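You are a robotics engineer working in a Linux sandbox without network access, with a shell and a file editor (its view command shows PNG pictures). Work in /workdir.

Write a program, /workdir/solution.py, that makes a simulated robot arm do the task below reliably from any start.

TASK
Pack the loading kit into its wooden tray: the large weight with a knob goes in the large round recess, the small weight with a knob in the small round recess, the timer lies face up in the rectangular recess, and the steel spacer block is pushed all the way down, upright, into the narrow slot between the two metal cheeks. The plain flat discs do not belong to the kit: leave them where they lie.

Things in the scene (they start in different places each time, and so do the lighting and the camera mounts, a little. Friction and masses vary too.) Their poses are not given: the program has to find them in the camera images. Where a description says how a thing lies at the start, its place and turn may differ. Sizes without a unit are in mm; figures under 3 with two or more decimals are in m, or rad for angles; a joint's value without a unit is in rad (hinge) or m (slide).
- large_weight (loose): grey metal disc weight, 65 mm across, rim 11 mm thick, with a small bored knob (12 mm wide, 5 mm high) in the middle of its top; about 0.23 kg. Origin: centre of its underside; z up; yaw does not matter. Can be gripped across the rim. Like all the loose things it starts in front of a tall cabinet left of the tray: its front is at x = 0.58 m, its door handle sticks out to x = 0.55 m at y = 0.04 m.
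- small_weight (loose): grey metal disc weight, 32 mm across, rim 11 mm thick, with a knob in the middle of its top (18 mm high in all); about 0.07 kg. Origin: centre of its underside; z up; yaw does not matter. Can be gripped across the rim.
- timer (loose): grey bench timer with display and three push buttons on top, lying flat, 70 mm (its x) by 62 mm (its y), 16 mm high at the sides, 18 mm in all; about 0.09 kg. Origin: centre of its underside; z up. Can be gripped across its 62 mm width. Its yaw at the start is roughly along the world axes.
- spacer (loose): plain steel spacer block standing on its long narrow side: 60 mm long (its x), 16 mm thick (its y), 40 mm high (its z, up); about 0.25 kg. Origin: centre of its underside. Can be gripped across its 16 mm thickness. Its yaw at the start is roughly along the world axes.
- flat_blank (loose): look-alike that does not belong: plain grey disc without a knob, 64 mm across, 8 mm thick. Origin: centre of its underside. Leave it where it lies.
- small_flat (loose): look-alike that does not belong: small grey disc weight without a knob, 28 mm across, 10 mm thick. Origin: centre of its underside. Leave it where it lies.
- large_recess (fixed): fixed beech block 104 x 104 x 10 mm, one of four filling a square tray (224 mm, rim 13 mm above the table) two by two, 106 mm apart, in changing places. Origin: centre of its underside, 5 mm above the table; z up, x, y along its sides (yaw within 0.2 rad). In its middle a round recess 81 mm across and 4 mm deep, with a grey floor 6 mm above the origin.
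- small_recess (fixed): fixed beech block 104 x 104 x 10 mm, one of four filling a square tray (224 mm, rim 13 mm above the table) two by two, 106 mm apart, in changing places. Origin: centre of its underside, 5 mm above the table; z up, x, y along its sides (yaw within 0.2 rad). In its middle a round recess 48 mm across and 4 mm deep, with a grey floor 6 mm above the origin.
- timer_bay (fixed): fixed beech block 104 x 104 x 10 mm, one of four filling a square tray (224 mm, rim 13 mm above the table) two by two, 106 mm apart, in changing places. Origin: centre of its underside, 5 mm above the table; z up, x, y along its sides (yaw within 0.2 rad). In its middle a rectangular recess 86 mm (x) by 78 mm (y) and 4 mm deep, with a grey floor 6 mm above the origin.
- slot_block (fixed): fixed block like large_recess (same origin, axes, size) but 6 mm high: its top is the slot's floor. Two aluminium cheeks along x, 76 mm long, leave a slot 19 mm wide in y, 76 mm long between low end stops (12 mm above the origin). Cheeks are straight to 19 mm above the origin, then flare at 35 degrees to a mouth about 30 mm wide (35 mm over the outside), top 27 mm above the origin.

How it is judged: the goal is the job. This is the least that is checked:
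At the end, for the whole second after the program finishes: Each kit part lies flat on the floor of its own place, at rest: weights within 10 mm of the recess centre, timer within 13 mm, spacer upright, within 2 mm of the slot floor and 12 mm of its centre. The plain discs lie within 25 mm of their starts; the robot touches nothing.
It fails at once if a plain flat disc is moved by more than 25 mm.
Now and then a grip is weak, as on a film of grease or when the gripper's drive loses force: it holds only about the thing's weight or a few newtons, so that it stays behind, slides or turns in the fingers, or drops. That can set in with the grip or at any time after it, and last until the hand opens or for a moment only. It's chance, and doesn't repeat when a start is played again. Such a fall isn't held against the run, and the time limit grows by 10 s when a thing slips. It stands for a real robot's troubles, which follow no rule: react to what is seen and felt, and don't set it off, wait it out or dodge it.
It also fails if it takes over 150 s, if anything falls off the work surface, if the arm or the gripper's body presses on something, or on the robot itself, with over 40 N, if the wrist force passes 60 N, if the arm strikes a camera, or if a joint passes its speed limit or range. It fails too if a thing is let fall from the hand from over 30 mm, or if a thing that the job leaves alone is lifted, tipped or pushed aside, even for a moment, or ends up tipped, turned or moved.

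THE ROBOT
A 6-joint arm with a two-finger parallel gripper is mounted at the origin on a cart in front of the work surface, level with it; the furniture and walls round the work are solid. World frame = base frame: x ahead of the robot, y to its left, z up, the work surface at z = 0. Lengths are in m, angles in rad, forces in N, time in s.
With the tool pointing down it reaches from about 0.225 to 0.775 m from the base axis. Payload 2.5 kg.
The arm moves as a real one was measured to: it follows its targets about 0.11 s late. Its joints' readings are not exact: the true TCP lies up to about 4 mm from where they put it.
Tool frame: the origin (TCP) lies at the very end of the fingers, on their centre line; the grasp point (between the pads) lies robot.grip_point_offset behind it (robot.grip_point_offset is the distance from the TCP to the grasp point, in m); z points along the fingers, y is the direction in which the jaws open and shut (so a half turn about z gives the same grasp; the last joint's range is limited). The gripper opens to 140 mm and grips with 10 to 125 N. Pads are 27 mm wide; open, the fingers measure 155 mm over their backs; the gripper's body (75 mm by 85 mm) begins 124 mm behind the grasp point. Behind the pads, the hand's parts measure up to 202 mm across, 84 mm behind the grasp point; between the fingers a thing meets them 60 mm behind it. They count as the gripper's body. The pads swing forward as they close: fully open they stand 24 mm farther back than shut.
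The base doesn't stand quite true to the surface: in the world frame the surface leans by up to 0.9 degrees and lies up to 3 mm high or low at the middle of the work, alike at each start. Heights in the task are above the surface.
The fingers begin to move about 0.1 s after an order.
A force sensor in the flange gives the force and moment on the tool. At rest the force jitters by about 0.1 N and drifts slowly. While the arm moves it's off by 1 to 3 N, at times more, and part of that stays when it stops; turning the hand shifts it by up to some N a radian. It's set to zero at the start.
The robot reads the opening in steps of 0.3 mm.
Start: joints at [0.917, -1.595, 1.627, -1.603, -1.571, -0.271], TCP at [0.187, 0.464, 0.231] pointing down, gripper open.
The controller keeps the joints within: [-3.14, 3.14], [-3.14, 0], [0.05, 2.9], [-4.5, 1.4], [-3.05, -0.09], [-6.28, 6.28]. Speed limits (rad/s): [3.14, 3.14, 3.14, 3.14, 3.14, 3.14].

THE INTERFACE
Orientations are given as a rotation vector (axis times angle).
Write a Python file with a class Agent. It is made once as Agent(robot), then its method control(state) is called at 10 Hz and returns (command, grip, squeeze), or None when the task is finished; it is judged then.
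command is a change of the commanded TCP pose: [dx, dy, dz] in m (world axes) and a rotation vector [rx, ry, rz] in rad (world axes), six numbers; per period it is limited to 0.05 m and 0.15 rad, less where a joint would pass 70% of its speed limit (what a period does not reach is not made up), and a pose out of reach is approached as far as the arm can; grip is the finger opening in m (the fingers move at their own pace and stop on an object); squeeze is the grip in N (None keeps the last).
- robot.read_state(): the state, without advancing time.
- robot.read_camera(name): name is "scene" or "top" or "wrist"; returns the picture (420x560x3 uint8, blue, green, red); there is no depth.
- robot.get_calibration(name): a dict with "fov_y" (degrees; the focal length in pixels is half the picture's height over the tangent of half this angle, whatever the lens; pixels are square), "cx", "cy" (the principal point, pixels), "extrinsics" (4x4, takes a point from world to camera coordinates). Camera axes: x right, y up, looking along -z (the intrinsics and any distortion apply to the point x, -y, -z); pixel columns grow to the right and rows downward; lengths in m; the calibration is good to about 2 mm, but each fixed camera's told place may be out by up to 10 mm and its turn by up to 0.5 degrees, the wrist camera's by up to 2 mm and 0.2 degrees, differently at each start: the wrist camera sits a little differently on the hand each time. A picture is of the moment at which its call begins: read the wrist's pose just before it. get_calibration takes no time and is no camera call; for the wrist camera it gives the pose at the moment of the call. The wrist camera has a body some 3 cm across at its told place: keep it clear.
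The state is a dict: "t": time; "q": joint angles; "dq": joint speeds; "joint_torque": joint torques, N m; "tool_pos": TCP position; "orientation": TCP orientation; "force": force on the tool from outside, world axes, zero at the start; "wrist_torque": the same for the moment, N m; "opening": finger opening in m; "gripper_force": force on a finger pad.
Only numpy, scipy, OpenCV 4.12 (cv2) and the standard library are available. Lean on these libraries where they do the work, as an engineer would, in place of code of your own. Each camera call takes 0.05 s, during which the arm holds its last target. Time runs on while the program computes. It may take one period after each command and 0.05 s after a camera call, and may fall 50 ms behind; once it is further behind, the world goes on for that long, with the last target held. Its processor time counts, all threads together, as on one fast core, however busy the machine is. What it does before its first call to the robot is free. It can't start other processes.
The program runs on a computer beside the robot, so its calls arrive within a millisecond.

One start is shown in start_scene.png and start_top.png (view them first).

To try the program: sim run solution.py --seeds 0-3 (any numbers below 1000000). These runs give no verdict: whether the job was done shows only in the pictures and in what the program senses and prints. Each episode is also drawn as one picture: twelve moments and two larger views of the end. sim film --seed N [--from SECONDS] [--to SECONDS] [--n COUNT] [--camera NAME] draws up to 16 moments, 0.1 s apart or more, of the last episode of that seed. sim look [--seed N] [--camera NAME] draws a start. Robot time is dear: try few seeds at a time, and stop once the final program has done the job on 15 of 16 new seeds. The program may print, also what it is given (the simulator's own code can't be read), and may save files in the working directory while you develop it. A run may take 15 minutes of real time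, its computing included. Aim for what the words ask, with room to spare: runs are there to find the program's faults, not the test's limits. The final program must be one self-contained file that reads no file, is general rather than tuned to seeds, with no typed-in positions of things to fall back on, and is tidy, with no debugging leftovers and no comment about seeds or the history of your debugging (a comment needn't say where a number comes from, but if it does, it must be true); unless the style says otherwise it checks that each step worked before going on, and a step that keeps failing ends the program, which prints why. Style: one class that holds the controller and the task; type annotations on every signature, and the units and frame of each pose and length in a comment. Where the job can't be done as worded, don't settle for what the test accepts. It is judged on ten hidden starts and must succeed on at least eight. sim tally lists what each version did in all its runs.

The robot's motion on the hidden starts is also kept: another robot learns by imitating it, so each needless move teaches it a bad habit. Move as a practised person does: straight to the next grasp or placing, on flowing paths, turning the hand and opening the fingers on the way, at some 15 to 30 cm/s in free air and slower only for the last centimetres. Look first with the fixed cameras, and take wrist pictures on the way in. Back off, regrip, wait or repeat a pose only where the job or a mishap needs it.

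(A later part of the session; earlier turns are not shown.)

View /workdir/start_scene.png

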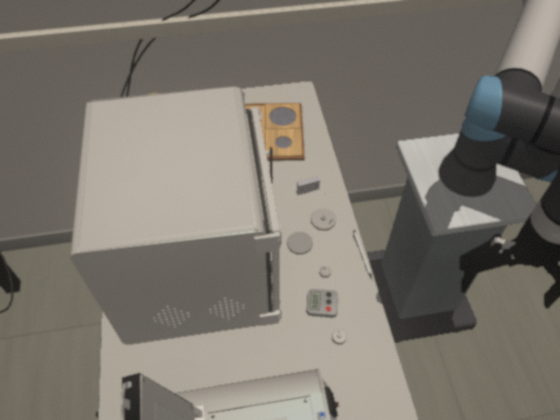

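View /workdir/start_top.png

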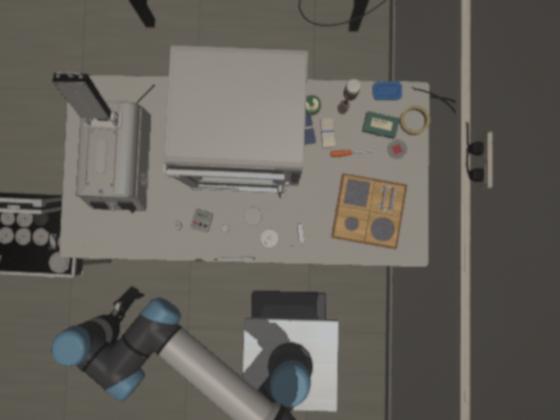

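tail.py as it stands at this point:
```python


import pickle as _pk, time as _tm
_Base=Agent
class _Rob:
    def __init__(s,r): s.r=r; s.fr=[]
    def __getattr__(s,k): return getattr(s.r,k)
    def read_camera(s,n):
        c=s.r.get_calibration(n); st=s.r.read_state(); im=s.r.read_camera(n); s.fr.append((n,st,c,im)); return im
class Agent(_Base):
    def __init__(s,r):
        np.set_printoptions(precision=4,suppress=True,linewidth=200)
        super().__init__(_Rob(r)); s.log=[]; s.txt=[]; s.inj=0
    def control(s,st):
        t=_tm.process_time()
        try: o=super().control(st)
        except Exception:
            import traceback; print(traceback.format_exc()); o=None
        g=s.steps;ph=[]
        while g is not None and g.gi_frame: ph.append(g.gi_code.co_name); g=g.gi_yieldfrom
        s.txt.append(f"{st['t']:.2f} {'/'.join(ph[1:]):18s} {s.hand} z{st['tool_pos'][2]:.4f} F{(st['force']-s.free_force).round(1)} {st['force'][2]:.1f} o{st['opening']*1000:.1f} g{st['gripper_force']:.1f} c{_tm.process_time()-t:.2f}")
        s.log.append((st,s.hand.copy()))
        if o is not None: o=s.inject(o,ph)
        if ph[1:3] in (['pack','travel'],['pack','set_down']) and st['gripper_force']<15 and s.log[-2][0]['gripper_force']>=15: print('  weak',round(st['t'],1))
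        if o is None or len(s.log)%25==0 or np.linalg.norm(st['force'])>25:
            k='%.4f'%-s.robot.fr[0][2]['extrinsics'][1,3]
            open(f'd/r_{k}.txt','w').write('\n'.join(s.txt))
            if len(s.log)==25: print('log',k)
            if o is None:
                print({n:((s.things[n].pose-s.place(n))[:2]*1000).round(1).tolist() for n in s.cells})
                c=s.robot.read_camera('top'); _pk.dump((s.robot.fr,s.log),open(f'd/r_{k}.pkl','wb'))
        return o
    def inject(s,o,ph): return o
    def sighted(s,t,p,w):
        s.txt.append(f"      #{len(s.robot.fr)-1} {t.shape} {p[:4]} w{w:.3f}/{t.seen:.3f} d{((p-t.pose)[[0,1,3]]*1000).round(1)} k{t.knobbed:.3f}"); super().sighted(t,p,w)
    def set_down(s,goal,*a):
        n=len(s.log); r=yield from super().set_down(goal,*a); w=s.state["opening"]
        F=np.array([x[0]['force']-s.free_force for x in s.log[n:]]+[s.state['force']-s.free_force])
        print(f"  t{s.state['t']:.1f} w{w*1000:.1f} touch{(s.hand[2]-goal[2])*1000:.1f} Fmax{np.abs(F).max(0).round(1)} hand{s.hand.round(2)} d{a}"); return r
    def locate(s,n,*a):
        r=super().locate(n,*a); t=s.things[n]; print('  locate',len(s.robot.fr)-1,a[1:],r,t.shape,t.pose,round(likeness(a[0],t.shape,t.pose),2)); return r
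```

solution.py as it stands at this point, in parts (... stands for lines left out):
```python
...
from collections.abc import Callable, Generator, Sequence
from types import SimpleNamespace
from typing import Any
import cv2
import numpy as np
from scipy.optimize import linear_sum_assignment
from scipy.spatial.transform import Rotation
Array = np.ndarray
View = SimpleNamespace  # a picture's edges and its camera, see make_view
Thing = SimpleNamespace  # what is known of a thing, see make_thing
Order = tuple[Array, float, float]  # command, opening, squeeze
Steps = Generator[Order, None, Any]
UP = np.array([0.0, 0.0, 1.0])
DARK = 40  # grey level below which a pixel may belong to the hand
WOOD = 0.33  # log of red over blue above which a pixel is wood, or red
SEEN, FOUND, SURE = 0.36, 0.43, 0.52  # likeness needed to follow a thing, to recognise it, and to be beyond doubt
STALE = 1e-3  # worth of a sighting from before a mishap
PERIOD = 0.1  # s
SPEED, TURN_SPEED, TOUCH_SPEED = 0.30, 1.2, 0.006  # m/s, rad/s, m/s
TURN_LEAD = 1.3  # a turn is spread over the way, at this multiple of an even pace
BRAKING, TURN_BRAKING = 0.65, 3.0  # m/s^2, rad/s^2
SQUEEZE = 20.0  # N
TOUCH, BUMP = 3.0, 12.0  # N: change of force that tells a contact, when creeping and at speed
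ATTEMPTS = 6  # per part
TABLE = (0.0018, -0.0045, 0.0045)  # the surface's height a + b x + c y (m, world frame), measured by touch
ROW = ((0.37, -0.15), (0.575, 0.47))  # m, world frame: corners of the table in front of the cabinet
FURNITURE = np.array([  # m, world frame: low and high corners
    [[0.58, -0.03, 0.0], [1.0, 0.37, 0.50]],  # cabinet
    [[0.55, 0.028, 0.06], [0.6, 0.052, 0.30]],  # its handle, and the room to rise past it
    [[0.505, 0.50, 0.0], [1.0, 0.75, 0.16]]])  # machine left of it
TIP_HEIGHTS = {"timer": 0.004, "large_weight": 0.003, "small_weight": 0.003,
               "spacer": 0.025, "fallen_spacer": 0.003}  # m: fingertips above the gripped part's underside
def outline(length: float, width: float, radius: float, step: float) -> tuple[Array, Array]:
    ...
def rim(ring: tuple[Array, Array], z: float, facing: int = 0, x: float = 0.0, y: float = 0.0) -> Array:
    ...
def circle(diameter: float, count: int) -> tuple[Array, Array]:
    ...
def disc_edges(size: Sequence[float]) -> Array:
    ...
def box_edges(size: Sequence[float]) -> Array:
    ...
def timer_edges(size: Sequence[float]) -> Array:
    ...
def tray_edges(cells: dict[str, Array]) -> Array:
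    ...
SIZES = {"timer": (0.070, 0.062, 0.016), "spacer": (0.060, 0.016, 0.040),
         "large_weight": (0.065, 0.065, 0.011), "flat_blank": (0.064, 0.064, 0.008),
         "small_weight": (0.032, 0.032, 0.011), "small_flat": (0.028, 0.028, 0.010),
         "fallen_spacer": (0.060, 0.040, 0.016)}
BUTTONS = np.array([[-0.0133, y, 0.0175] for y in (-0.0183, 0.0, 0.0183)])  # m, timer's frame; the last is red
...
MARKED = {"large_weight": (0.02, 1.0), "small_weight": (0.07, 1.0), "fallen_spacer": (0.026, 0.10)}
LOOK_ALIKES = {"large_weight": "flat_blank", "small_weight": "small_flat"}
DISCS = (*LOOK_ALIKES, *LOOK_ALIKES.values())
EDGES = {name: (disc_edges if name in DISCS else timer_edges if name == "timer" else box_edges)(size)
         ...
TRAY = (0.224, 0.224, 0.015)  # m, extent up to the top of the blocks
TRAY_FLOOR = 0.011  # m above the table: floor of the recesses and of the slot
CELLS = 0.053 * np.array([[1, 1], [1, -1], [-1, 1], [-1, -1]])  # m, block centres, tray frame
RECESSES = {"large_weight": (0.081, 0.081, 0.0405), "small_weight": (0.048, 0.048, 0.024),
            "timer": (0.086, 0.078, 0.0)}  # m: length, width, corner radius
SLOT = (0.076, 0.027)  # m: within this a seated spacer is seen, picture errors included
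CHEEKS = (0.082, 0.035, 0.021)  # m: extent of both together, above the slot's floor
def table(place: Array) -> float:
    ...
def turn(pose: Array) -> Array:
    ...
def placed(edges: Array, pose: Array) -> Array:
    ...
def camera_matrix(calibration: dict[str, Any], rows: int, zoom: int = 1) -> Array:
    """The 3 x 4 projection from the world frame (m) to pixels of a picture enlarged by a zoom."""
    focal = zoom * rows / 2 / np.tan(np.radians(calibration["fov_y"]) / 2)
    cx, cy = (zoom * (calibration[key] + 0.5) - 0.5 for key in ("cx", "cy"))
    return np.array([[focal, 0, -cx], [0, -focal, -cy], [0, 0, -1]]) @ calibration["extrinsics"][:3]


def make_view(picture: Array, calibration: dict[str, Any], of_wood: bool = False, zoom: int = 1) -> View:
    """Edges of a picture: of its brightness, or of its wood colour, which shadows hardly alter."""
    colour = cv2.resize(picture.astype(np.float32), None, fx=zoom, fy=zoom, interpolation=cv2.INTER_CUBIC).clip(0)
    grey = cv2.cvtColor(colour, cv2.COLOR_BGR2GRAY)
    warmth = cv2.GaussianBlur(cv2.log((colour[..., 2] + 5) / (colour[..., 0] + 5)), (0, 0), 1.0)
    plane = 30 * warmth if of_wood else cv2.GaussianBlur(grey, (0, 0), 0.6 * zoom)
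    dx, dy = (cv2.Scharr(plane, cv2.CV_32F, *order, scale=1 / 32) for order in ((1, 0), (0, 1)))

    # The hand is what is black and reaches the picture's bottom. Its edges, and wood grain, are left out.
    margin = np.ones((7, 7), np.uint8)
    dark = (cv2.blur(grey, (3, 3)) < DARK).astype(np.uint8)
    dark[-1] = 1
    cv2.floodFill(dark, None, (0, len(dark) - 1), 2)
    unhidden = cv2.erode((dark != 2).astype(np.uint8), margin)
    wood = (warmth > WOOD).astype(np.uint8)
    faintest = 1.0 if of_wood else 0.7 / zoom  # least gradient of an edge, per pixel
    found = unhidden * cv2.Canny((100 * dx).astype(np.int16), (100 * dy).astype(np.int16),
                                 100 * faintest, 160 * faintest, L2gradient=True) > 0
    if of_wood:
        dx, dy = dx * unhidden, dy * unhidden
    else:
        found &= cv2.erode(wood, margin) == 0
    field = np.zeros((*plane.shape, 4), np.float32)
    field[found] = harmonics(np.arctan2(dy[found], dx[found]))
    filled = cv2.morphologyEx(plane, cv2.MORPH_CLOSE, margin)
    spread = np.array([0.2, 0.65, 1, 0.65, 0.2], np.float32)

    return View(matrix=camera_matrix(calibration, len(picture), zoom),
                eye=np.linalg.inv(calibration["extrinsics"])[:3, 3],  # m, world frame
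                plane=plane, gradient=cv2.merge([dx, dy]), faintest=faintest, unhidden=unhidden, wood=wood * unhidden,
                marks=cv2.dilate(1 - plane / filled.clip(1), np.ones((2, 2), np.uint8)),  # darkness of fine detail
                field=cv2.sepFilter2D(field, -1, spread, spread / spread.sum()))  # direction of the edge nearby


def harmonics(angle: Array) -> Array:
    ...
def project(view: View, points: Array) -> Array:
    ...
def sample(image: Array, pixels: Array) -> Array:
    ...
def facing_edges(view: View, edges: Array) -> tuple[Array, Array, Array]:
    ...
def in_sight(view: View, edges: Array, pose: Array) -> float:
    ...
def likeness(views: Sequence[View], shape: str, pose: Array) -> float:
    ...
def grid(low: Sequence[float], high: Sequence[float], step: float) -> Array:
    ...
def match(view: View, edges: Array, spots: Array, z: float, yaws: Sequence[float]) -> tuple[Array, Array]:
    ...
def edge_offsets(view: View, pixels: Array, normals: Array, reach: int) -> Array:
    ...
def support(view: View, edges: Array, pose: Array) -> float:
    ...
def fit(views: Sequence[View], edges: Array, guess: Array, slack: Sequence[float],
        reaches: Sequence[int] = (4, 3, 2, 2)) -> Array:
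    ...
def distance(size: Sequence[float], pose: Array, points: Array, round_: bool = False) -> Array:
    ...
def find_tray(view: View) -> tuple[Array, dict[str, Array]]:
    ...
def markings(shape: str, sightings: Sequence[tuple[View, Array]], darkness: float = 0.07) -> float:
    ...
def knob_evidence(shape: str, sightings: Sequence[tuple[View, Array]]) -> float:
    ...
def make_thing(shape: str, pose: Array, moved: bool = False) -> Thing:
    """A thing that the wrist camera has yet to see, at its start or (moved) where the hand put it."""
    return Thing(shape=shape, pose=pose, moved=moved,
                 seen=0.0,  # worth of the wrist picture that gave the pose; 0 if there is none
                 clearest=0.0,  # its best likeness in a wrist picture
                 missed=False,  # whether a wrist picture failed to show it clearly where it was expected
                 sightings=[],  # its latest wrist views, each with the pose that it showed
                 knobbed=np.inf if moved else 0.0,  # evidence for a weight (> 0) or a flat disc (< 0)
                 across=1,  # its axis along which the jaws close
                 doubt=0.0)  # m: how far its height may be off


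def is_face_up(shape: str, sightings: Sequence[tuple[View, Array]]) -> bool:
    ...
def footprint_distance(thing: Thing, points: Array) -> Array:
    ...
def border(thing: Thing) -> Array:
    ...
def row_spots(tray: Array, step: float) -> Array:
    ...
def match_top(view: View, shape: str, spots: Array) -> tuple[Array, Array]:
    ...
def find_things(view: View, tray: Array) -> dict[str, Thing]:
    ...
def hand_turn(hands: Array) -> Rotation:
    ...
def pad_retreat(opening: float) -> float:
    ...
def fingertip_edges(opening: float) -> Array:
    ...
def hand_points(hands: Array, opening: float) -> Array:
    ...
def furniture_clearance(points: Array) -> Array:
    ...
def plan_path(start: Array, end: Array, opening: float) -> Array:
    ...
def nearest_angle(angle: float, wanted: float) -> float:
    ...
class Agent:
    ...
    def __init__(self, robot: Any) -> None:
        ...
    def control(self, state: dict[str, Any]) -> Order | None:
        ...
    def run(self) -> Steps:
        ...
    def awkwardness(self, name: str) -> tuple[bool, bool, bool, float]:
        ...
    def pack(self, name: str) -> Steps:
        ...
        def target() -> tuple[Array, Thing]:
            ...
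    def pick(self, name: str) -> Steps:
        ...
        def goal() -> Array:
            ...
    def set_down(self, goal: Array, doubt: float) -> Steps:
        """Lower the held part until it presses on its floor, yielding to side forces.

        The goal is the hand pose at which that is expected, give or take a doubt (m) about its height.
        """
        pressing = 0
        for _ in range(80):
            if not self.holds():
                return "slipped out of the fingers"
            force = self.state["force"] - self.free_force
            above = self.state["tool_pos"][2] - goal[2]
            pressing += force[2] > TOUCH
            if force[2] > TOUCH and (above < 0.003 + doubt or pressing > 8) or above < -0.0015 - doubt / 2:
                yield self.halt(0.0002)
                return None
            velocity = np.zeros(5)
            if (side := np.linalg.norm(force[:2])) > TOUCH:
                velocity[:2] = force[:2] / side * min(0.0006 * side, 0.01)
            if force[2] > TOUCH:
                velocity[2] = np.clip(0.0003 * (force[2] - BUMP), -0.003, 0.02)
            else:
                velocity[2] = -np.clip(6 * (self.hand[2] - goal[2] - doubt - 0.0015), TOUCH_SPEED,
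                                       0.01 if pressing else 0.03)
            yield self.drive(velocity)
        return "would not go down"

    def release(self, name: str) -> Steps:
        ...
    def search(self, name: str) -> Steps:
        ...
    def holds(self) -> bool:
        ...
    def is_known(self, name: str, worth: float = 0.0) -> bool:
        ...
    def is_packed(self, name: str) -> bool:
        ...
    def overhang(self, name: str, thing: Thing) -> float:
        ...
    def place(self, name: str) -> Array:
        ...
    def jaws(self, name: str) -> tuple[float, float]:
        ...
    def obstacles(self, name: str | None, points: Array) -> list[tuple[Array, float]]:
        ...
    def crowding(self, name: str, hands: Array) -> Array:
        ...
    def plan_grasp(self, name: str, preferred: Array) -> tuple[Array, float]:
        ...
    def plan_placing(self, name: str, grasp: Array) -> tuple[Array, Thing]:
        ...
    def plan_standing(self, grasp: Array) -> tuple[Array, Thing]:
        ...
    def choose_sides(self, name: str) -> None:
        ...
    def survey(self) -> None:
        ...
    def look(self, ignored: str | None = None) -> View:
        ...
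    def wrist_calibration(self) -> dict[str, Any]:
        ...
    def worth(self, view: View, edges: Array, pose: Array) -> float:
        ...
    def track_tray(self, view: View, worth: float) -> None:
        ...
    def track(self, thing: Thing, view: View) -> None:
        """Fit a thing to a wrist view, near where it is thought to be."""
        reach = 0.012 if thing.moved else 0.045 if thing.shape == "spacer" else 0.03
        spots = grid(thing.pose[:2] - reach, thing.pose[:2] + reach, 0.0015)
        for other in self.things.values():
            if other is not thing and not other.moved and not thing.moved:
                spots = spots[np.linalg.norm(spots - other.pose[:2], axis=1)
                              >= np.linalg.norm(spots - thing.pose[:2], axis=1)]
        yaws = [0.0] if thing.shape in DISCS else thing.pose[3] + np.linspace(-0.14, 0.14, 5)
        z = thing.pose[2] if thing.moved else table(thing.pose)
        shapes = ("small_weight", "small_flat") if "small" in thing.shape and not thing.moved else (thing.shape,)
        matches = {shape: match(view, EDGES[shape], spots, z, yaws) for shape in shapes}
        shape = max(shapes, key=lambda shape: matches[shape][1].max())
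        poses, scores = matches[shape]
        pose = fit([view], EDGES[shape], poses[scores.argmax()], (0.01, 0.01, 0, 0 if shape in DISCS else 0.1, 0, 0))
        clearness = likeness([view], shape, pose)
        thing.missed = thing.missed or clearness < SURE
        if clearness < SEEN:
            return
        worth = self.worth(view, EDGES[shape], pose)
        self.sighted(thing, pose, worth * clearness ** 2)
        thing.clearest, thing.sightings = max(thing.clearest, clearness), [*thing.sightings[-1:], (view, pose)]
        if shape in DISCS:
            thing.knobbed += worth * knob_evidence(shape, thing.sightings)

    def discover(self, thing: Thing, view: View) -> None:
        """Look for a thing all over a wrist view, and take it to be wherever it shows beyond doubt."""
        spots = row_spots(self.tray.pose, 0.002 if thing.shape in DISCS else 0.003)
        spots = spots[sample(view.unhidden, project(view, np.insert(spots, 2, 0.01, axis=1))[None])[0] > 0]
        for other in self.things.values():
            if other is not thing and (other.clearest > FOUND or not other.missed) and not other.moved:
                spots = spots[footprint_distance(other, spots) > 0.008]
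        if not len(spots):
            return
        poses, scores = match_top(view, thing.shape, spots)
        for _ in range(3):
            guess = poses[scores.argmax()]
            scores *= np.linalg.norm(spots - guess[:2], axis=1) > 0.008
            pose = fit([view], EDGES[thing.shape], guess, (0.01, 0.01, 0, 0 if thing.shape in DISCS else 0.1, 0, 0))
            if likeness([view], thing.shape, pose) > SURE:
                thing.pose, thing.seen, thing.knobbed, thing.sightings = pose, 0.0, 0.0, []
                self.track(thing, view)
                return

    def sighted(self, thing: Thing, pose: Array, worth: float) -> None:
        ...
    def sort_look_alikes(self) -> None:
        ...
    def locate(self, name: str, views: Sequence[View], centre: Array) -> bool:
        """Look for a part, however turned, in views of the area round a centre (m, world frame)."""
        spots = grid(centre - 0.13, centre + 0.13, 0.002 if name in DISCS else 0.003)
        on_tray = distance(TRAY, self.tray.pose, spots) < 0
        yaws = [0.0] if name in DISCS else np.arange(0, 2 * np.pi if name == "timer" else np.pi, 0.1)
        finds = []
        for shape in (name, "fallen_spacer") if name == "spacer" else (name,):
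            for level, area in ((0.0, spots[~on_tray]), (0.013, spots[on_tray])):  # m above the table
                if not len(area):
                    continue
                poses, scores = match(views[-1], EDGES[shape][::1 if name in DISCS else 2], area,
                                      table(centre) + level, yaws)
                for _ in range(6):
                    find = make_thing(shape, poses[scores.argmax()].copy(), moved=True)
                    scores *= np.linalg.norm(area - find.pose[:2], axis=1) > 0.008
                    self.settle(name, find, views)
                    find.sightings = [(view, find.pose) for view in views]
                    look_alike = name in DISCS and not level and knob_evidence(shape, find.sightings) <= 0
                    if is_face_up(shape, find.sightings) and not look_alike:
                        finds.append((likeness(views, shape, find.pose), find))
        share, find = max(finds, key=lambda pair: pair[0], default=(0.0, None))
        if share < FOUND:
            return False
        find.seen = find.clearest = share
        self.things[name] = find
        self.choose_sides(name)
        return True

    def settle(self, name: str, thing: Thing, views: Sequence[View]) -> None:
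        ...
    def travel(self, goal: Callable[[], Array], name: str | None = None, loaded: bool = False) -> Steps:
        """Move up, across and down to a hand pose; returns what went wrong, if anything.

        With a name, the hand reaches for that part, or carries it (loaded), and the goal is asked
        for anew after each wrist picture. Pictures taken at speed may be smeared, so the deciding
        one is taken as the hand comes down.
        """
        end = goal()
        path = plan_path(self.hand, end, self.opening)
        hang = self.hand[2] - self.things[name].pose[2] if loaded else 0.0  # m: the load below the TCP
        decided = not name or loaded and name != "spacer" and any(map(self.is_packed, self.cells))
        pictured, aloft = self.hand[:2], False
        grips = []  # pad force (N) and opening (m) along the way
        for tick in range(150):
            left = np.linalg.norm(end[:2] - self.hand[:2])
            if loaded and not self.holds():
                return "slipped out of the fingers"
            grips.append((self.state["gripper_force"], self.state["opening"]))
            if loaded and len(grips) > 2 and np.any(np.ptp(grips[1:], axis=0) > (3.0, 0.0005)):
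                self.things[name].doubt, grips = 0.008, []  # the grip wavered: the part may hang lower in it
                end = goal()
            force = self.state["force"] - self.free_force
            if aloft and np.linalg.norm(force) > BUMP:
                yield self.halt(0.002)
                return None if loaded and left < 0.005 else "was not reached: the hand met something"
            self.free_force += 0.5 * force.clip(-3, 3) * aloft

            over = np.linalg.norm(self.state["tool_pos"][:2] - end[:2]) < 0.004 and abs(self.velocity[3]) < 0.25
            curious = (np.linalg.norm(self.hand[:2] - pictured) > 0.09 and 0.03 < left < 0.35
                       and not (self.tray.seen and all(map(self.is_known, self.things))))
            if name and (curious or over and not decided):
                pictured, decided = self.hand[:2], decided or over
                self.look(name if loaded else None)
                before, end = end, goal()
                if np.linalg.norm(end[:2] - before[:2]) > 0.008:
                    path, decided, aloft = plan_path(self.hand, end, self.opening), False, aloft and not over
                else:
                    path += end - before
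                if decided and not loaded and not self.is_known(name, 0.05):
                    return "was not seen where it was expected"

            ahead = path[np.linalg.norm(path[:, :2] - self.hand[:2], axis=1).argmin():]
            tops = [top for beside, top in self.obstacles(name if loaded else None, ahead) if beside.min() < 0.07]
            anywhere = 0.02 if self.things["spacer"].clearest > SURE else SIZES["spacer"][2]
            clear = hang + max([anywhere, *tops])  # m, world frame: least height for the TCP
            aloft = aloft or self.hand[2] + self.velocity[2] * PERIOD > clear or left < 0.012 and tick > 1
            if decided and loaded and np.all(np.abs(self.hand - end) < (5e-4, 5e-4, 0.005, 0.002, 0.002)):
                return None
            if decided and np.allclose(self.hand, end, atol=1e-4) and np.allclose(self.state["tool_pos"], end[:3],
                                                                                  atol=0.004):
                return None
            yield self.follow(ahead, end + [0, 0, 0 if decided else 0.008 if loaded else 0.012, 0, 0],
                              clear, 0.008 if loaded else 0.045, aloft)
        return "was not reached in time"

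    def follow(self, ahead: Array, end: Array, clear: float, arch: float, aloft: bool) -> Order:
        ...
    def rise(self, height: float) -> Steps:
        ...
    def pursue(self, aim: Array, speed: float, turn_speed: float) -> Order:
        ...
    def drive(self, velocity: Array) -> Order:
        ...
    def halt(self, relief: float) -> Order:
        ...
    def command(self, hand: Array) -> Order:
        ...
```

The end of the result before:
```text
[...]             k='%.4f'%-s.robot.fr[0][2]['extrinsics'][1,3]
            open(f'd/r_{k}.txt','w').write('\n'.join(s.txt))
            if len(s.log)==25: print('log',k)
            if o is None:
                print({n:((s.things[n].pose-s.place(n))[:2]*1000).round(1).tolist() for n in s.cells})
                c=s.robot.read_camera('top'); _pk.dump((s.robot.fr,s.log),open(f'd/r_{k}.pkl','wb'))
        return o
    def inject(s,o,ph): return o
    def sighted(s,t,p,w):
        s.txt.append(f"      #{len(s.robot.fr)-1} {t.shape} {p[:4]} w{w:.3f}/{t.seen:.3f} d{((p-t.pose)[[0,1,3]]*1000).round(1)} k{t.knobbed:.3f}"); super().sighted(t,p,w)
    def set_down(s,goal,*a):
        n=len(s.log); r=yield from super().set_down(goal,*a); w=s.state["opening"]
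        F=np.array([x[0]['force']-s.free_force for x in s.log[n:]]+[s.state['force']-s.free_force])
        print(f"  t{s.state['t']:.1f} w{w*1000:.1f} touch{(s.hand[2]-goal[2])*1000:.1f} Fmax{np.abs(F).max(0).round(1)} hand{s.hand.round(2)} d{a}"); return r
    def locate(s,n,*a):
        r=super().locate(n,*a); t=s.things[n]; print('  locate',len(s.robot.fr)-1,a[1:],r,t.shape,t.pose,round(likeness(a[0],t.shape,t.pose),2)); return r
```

```bash
cd /workdir && cat ed.py - > e18.py <<'E'
rep("""                 sightings=[],  # its latest wrist views, each with the pose that it showed
""","")
rep("""        thing.clearest, thing.sightings = max(thing.clearest, clearness), [*thing.sightings[-1:], (view, pose)]
""","""        thing.clearest = max(thing.clearest, clearness)
""")
rep("knob_evidence(shape, thing.sightings)","knob_evidence(shape, [(view, pose)])")
rep("thing.pose, thing.seen, thing.knobbed, thing.sightings = pose, 0.0, 0.0, []","thing.pose, thing.seen, thing.knobbed = pose, 0.0, 0.0")
rep("find.sightings","sightings",0)
save()
E
python3 e18.py; awk 'length>120' solution.py; grep -n sightings solution.py; python3 -m pyflakes solution.py; md5sum solution.py; sim run solution.py --seeds 300-303
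```

```text
342:def markings(shape: str, sightings: Sequence[tuple[View, Array]], darkness: float = 0.07) -> float:
351:    for view, pose in sightings:
359:def knob_evidence(shape: str, sightings: Sequence[tuple[View, Array]]) -> float:
362:        return min(10 * (markings(shape, sightings) - MARKED["large_weight"][0]), 0.2)
363:    view, pose = sightings[-1]
381:def is_face_up(shape: str, sightings: Sequence[tuple[View, Array]]) -> bool:
382:    """Whether a part's top has the marks that it should in the sightings (view, pose)."""
384:    return least <= markings(shape, sightings) <= most
944:                    sightings = [(view, find.pose) for view in views]
945:                    look_alike = name in DISCS and not level and knob_evidence(shape, sightings) <= 0
946:                    if is_face_up(shape, sightings) and not look_alike:
de19b83cce4a5b6654714ce64f9780d3  solution.py
seed 300: ran (28.05 s, 0.6 s of it while the program computed)
  peaks (forces smoothed over 0.04 s; joint_speed as a share of its limit): {'wrist_N': 7.7, 'joint_speed': 0.48}
  printed:
    All four parts were seen in their places.
seed 301: stopped at 29.15 s: the arm or the gripper's body pressed on something with over 40 N (gripper body on exposure_cabinet_c5) (29.15 s, 1.25 s of it while the program computed)
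  peaks (forces smoothed over 0.04 s; joint_speed as a share of its limit): {'wrist_N': 59.74, 'joint_speed': 0.52}
  printed:
    26.5 s: spacer was not seen where it was expected.
seed 302: ran (30.12 s, 0.47 s of it while the program computed)
  peaks (forces smoothed over 0.04 s; joint_speed as a share of its limit): {'wrist_N': 10.94, 'joint_speed': 0.51}
  printed:
    All four parts were seen in their places.
seed 303: ran (28.76 s, 0.61 s of it while the program computed)
  peaks (forces smoothed over 0.04 s; joint_speed as a share of its limit): {'wrist_N': 8.81, 'joint_speed': 0.5}
  printed:
    All four parts were seen in their places.
seed 300 drawn, picture: /workdir/pics/film_93_300.png
seed 301 drawn, picture: /workdir/pics/film_93_301.png
seed 302 drawn, picture: /workdir/pics/film_93_302.png
seed 303 drawn, picture: /workdir/pics/film_93_303.png
4 run
```

View /workdir/pics/film_93_301.png

```bash
cd /workdir && sed -i 's/            if o is None:\n//' tail.py && python3 - <<'E'
s=open('tail.py').read()
s=s.replace("            if o is None:\n","            if o is None or np.linalg.norm(st['force'])>25:\n")
open('tail.py','w').write(s)
E
cat solution.py tail.py > dev.py; sim film --seed 301 --from 23 --to 29.2 --n 16
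```

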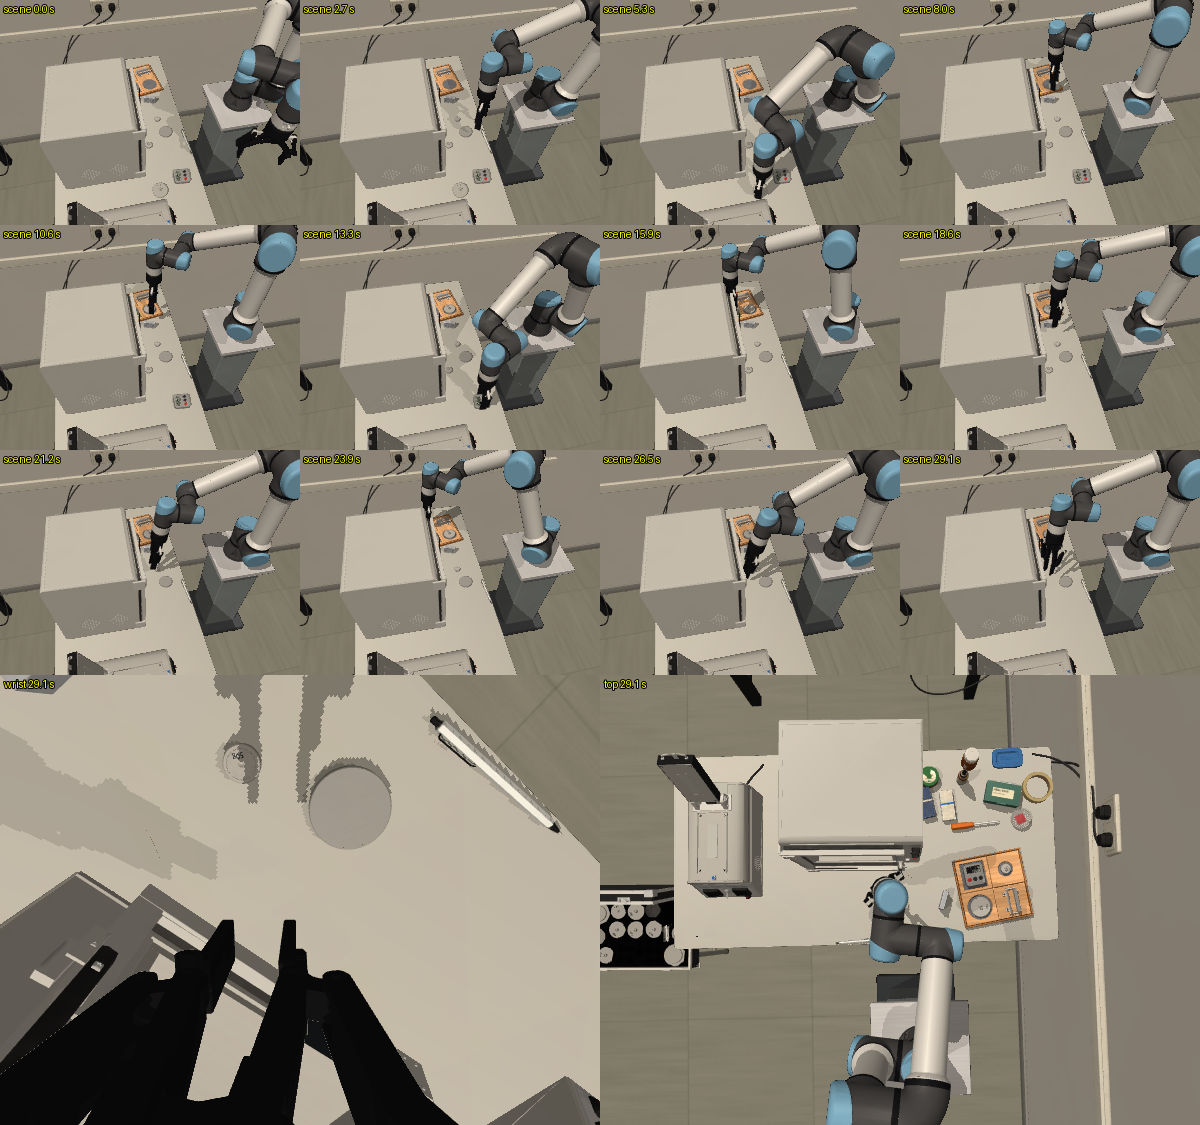

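```text
picture: /workdir/pics/part_2_301.png
```

```bash
cd /workdir && sim run dev.py --seeds 301; ls -t d | head -3; cat a5.py | head -40
```

```text
seed 301: stopped at 29.37 s: the force at the wrist passed 60 N (29.37 s, 1.12 s of it while the program computed)
  peaks (forces smoothed over 0.04 s; joint_speed as a share of its limit): {'wrist_N': 81.27, 'joint_speed': 0.63}
  printed:
    log 0.4768
    3.8 s: large_weight slipped out of the fingers.
      locate 7 (array([0.5327, 0.4144]),) True large_weight [ 0.5327  0.4152  0.0013 -0.      0.     -0.    ] 0.66
      t11.0 w60.3 touch-0.4 Fmax[1.9 0.8 9.4] hand[ 0.45 -0.21  0.01  2.69  0.  ] d(0.0,)
      t18.3 w61.0 touch-0.1 Fmax[1.2 0.5 6.1] hand[ 0.56 -0.19  0.01  3.32  0.  ] d(0.0,)
      t25.1 w29.5 touch-0.8 Fmax[0.9 1.2 5.4] hand[ 0.58 -0.29  0.01  3.14  0.12] d(0.0,)
    27.7 s: spacer was not seen where it was expected.
    {'large_weight': [0.5, -1.8], 'small_weight': [0.3, 0.3], 'timer': [0.2, -0.9], 'spacer': [97.2, 424.6]}
    {'large_weight': [0.5, -1.8], 'small_weight': [0.3, 0.3], 'timer': [0.2, -0.9], 'spacer': [97.2, 424.6]}
      locate 22 (array([0.5685, 0.1146]),) True spacer [ 0.6523  0.0428 -0.001   2.8488  0.     -0.    ] 0.47
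seed 301 drawn, picture: /workdir/pics/film_94_301.png
1 run
r_0.4768.pkl
r_0.4768.txt
r_0.5042.pkl
import pickle,glob,time
import solution as S, numpy as np, cv2
import a3
np.set_printoptions(precision=3,suppress=True,linewidth=160)
class Rob:
    def __init__(s,fr): s.fr=fr; s.i=None
    def f(s,n): return s.fr[s.i] if s.i and n=='wrist' else [x for x in s.fr if x[0]==n][0]
    def read_camera(s,n): return s.f(n)[3]
    def get_calibration(s,n): return s.f(n)[2]
def mk(fr):
    A=S.Agent(Rob(fr)); A.control(fr[0][1]); return A
if __name__=='__main__':
  for f in sorted(glob.glob('d/[qs]_*')):
    fr=pickle.load(open(f,'rb'))[0]; A=mk(fr); T=a3.survey(fr)[3]
    print(f,[round(1000*min(np.linalg.norm(t.pose[:2]-p[:2]) for p in T.values())) for t in A.things.values()],[round(A.things[n].knobbed,3) for n in ('large_weight','flat_blank')])
  S.SEEN=0
  for f in sorted(glob.glob('d/s_*')):
    fr=pickle.load(open(f,'rb'))[0]
    V=[S.make_view(x[3],x[2]) for x in fr[-2:]]
    for n in ('large_weight','small_weight','timer','spacer'):
        A=mk(fr);t=time.process_time();A.locate(n,V,A.tray.pose[:2],.13);th=A.things[n]
        print(th.shape,th.pose,round(S.likeness(V,S.EDGES[th.shape],th.pose),2),round(time.process_time()-t,2), S.match(V,S.EDGES[th.shape],S.grid(th.pose[:2]-.003,th.pose[:2]+.003,.001),th.pose[2],[th.pose[3]])[1].max().round(2))
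        th=A.things[n]=S.make_thing(n,A.place(n),True);th.views=V[-1:];A.track(th);print('    empty place',round(S.likeness(V,S.EDGES[n],th.pose),2))
```

```bash
cd /workdir && grep '#' d/r_0.4768.txt | head -120; cat > b1.py <<'E'
from a5 import *
fr=pickle.load(open('d/r_0.4768.pkl','rb'))[0]
A=mk(fr)
for n,t in A.things.items(): print(n,t.pose)
ims=[]
for i,x in enumerate(fr[:24]):
    im=x[3].copy(); cv2.putText(im,f"{i} {x[1]['t']:.1f}",(5,30),0,1,(0,0,255),2); ims.append(cv2.resize(im,(400,300)))
while len(ims)%4: ims.append(ims[0]*0)
cv2.imwrite('w.png',np.vstack([np.hstack(ims[i:i+4]) for i in range(0,len(ims),4)]))
cv2.imwrite('w2.png',cv2.resize(fr[0][3][130:290,100:440],None,fx=4,fy=4,interpolation=cv2.INTER_CUBIC))
E
python3 b1.py
```

View /workdir/w.png

View /workdir/w2.png

```text
      #2 timer [ 0.4239  0.372   0.0015 -0.116 ] w0.063/0.000 d[ 5.5 11.6  4. ] k0.000
      #2 large_weight [0.5309 0.4152 0.0013 0.    ] w0.046/0.000 d[-3.  -0.8  0. ] k0.001
      #2 small_flat [0.5375 0.1853 0.0002 0.    ] w0.012/0.000 d[8.  6.9 0. ] k-0.002
      #3 timer [ 0.4247  0.3722  0.0016 -0.0917] w0.079/0.063 d[ 0.8  0.2 24.4] k0.000
      #3 large_weight [0.5322 0.4153 0.0013 0.    ] w0.080/0.046 d[ 1.3  0.1 -0. ] k0.019
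      #4 timer [ 0.425   0.3728  0.0016 -0.0974] w0.081/0.079 d[ 0.4  0.6 -5.7] k0.000
      #4 large_weight [0.5325 0.4165 0.0013 0.    ] w0.064/0.080 d[ 0.4  1.2 -0. ] k0.054
      #4 small_flat [ 0.5383  0.1844  0.0002 -0.    ] w0.032/0.012 d[ 0.8 -1.  -0. ] k-0.003
      #5 timer [ 0.4255  0.3723  0.0016 -0.1061] w0.093/0.081 d[ 0.4 -0.5 -8.8] k0.000
      #5 large_weight [0.5329 0.4146 0.0013 0.    ] w0.223/0.064 d[ 0.4 -1.9 -0. ] k0.082
      #6 timer [ 0.4254  0.3736  0.0016 -0.0919] w0.315/0.001 d[-0.   1.2 14.2] k0.000
      #6 small_weight [ 0.5401  0.1855  0.0002 -0.    ] w0.090/0.001 d[1.8 1.2 0. ] k0.011
      #7 timer [ 0.4256  0.3739  0.0016 -0.1006] w0.354/0.315 d[ 0.2  0.3 -8.6] k0.000
      #8 timer [ 0.4255  0.3723  0.0016 -0.1035] w0.105/0.354 d[-0.1 -1.6 -3. ] k0.000
      #9 timer [ 0.4245  0.3734  0.0016 -0.1128] w0.026/0.354 d[ -1.1  -0.5 -12.3] k0.000
      #9 flat_blank [0.4386 0.123  0.0004 0.    ] w0.041/0.000 d[1.5 4.  0. ] k0.001
      #9 small_flat [ 0.4643  0.0396 -0.0001 -0.    ] w0.018/0.000 d[-1.4  4.2 -0. ] k-0.000
      #10 flat_blank [0.4394 0.1242 0.0004 0.    ] w0.061/0.041 d[0.8 1.2 0. ] k0.010
      #10 small_weight [0.5372 0.1863 0.0002 0.    ] w0.033/0.090 d[-2.9  0.8  0. ] k0.023
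      #10 spacer [ 0.5685  0.1146 -0.0002  0.0119] w0.025/0.000 d[0.3 0.  0.5] k0.000
      #11 flat_blank [0.4383 0.1248 0.0004 0.    ] w0.040/0.061 d[-1.1  0.5  0. ] k-0.011
      #11 small_flat [ 0.4632  0.0409 -0.0001 -0.    ] w0.030/0.018 d[-1.   1.4  0. ] k-0.005
      #12 tray [ 0.5152 -0.2498 -0.0016  0.1744] w0.208/0.000 d[-0.3  1.9  0.6] k0.000
      #13 tray [ 0.5152 -0.2497 -0.0016  0.1747] w0.162/0.208 d[0.  0.1 0.3] k0.000
      #13 large_weight [ 0.4537 -0.2073  0.0098  0.    ] w0.145/0.000 d[  -0.1   -0.5 -174.4] kinf
      #14 timer [ 0.4257  0.3737  0.0016 -0.1013] w0.294/0.354 d[ 0.1 -0.1 -0.7] k0.000
      #15 tray [ 0.5149 -0.2491 -0.0016  0.1748] w0.254/0.162 d[-0.3  0.6  0.1] k0.000
      #15 timer [ 0.5578 -0.1883  0.0094  0.1638] w0.220/0.000 d[ -0.3  -0.  -10.9] kinf
      #16 flat_blank [0.4394 0.1228 0.0004 0.    ] w0.080/0.061 d[ 0.1 -1.4 -0. ] k-0.023
      #16 small_weight [ 0.5388  0.1859  0.0002 -0.    ] w0.204/0.090 d[-1.4  0.4  0. ] k0.014
      #16 small_flat [ 0.4644  0.0395 -0.0001  0.    ] w0.068/0.030 d[ 1.2 -1.4  0. ] k-0.020
      #17 tray [ 0.5145 -0.2487 -0.0016  0.1713] w0.268/0.254 d[-0.4  0.4 -3.4] k0.000
      #17 small_weight [ 0.5761 -0.2916  0.0089 -0.    ] w0.149/0.000 d[  -0.2    0.4 -174.8] kinf
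      #18 flat_blank [0.4381 0.1239 0.0004 0.    ] w0.064/0.080 d[-1.3  1.1 -0. ] k-0.067
      #18 small_flat [ 0.4632  0.0394 -0.0001  0.    ] w0.095/0.068 d[-1.2 -0.1  0. ] k-0.058
      #20 flat_blank [0.4391 0.1243 0.0004 0.    ] w0.114/0.001 d[0.9 0.4 0. ] k-0.098
      #20 small_flat [ 0.4635  0.041  -0.0001 -0.    ] w0.064/0.001 d[ 0.3  1.6 -0. ] k-0.117
[0.5065 0.5032 0.0147] [ 0.6824  0.8584  0.2992 -1.4781 -0.3058  0.4576]
[0.538  0.5086 0.1181] [  6.1084  -4.3934 -13.9431   1.4099   6.9869  -1.8932]
timer [ 0.418  0.36   0.    -0.12   0.     0.   ]
large_weight [0.528 0.404 0.    0.    0.    0.   ]
flat_blank [0.432 0.107 0.    0.    0.    0.   ]
spacer [ 0.476 -0.104  0.    -0.36   0.     0.   ]
small_weight [0.46  0.024 0.    0.    0.    0.   ]
small_flat [0.524 0.167 0.    0.    0.    0.   ]
```

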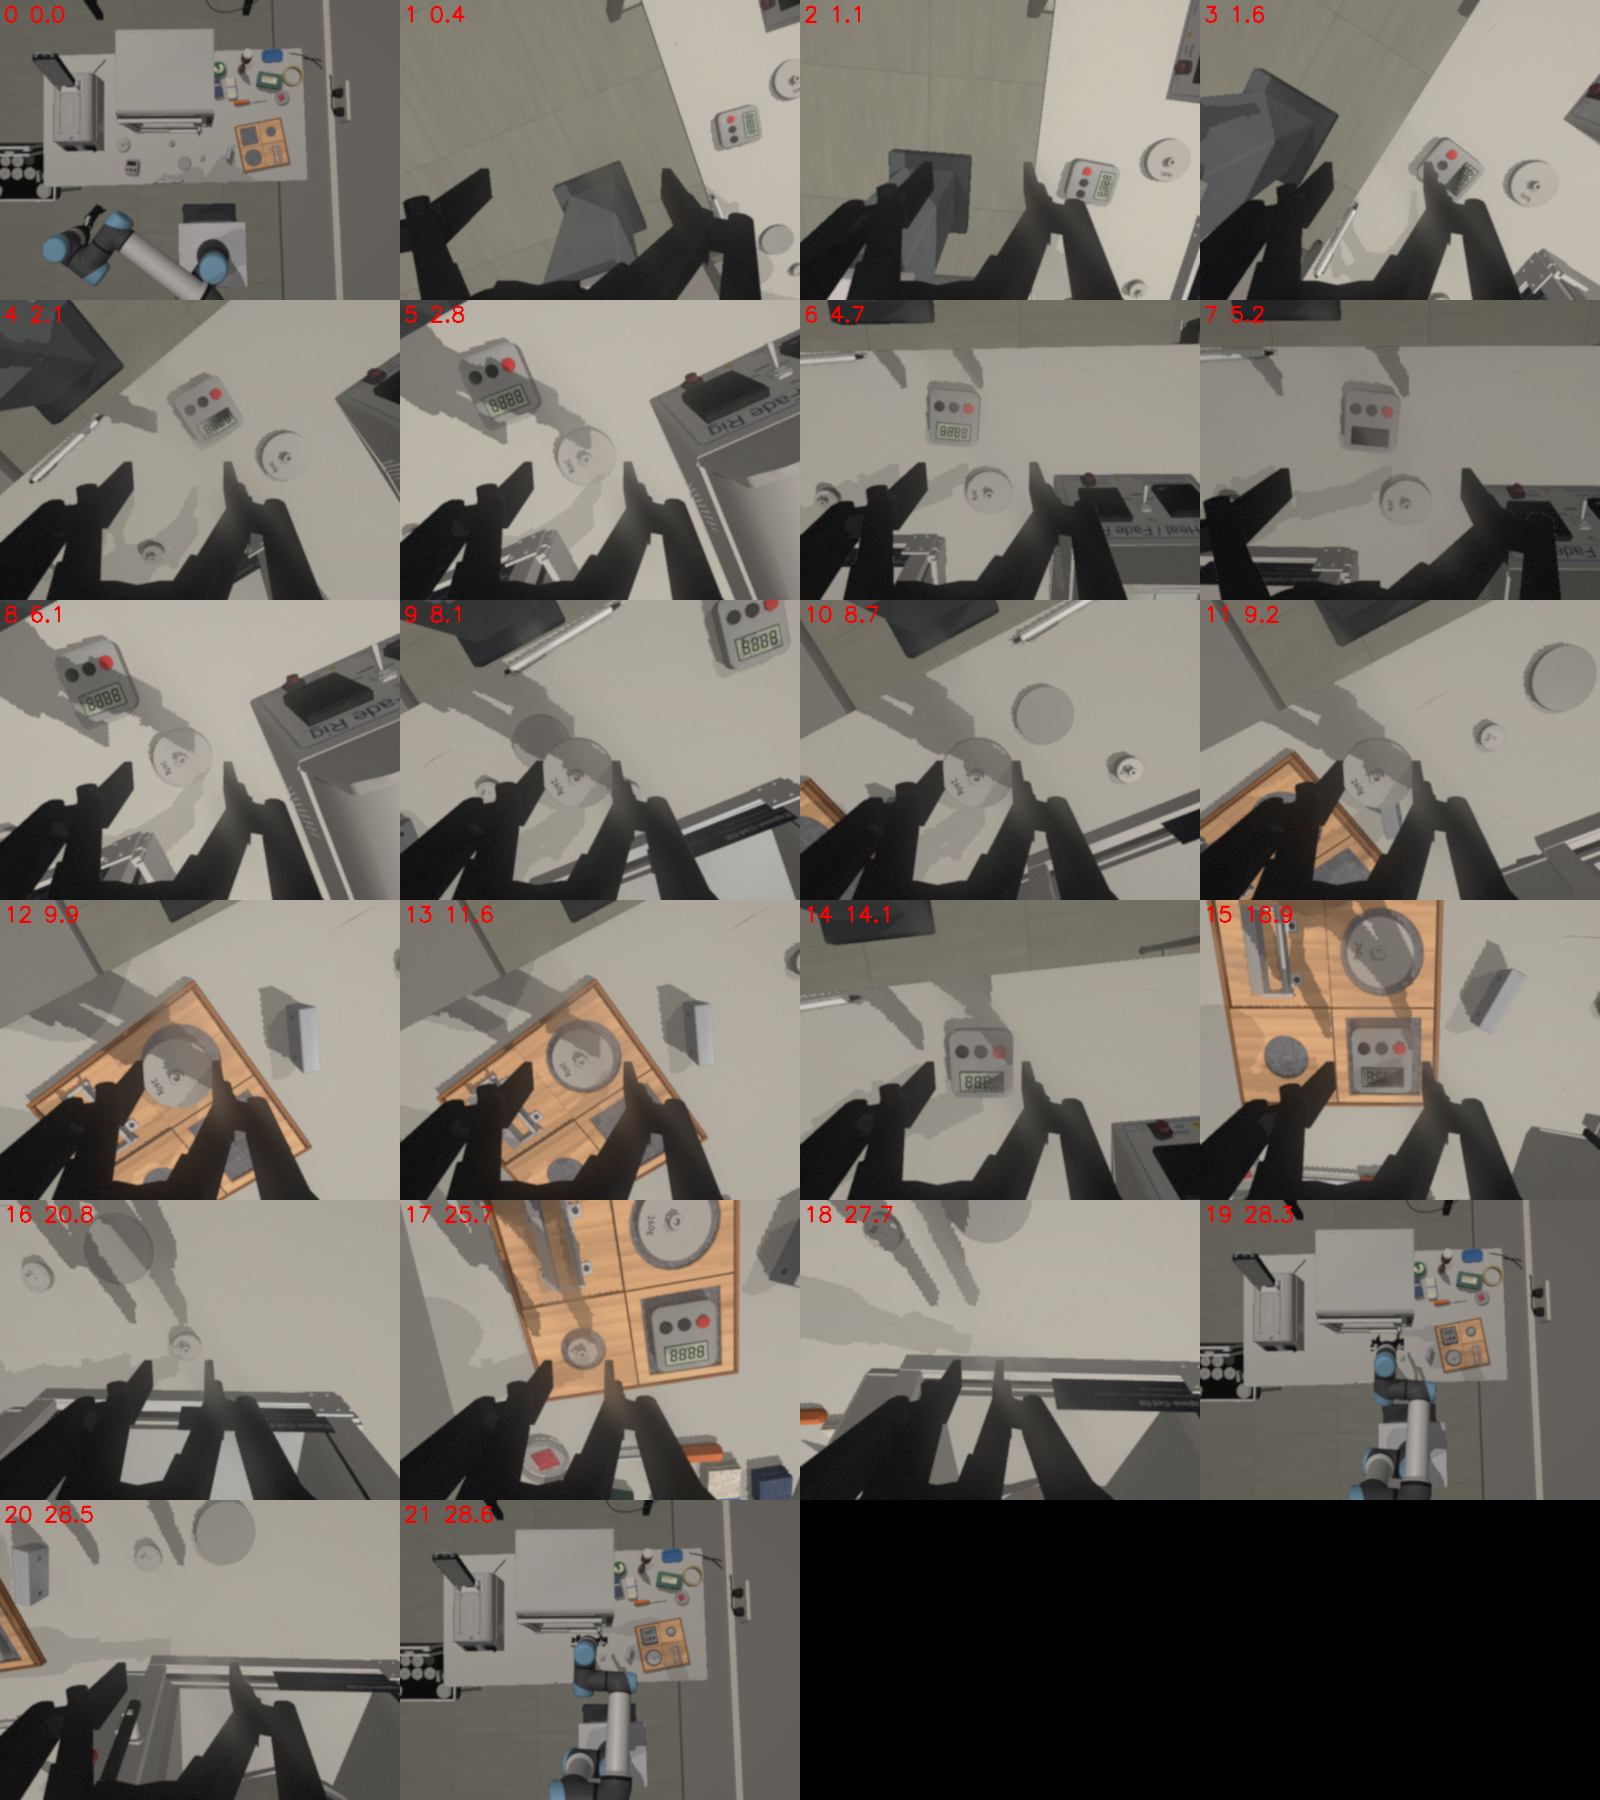

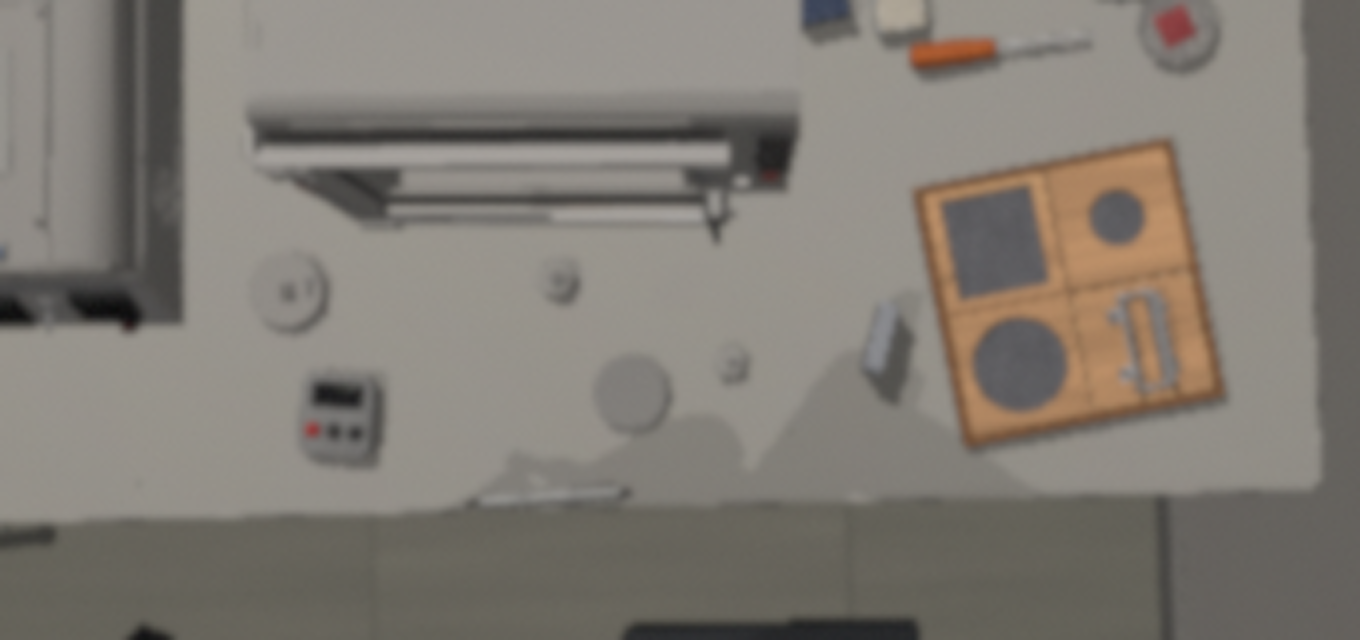

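```bash
cd /workdir && cp solution.py old18.py && cat ed.py - > e19.py <<'E'
rep("""    # The hand is what is black and reaches the picture's bottom. Its edges, and wood grain, are left out.
""","""    # The hand is what is black and reaches the picture's bottom. It, the furniture and wood grain are left out.
    matrix = camera_matrix(calibration, len(picture), zoom)
""")
rep("unhidden = cv2.erode((dark != 2).astype(np.uint8), margin)","unhidden = cv2.erode((dark != 2).astype(np.uint8), margin) * open_table(matrix, plane.shape)")
rep("View(matrix=camera_matrix(calibration, len(picture), zoom),\n                eye=","View(matrix=matrix, eye=")
rep("""def make_view(""",'''def open_table(matrix: Array, shape: Sequence[int]) -> Array:
    """Mask of the pixels that do not look at the furniture's footprint, given a camera matrix."""
    rows, columns = np.mgrid[2:shape[0]:4, 2:shape[1]:4]
    spots = np.dstack([columns, rows, np.ones(rows.shape)]) @ np.linalg.inv(matrix[:, [0, 1, 3]]).T
    points = spots / spots[..., 2:] * [1, 1, 0.001]  # m, world frame
    clear = (furniture_clearance(points[..., None, :]) > 0).astype(np.uint8)
    return cv2.resize(clear, shape[::-1], interpolation=cv2.INTER_NEAREST)


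def make_view(''')
rep("if likeness([view], thing.shape, pose) > SURE:","if likeness([view], thing.shape, pose) > SURE and in_sight(view, EDGES[thing.shape], pose) > 0.85:")
rep("""                return "slipped out of the fingers"
            grips.append""","""                return "slipped out of the fingers"
            if left < 0.08 and furniture_clearance(hand_points(end[None], self.opening))[0] < 0:
                return "is too near the furniture for the hand"
            grips.append""")
save()
E
python3 e19.py; cat a9.py; ls d/*.pkl | wc -l
```

```text
from a5 import *
W=[];B=[]
for f in sorted(glob.glob('d/r_*.pkl')):
    fr,log=pickle.load(open(f,'rb'))
    if len(fr)<14: continue
    A=mk(fr); P={id(t):t.pose.copy() for t in A.things.values()}; pri=[round(A.things[n].knobbed*100,3) for n in('large_weight','flat_blank')];M={}; T=[];J=[]
    for i in range(2,9):
        A.robot.i=i;A.hand[:3]=fr[i][1]['tool_pos'];t=time.process_time();b={id(t):t.pose.copy() for t in A.things.values()}
        if fr[i][1]['gripper_force']>1 and not any(t.moved for t in A.things.values()):
            g=[l for l in log if l[0]['gripper_force']>1][0][1]; min(A.things.values(),key=lambda t:np.linalg.norm(t.pose[:2]-g[:2])).moved=True
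        v=A.look();T.append(time.process_time()-t)
        for n,th in A.things.items():
            if np.linalg.norm(th.pose[:2]-b[id(th)][:2])>.028: J.append((i,n,th.pose[:2].round(3).tolist(),round(th.clearest,2)))
            if n in('large_weight','flat_blank') and th.sightings and th.sightings[-1][0] is v: M.setdefault(id(th),[]).append(round(S.markings(n,th.sightings),3))
    print(f[6:10],round(max(T),2),pri,M.get(id(A.things['large_weight'])),M.get(id(A.things['flat_blank'])),J)
51
```

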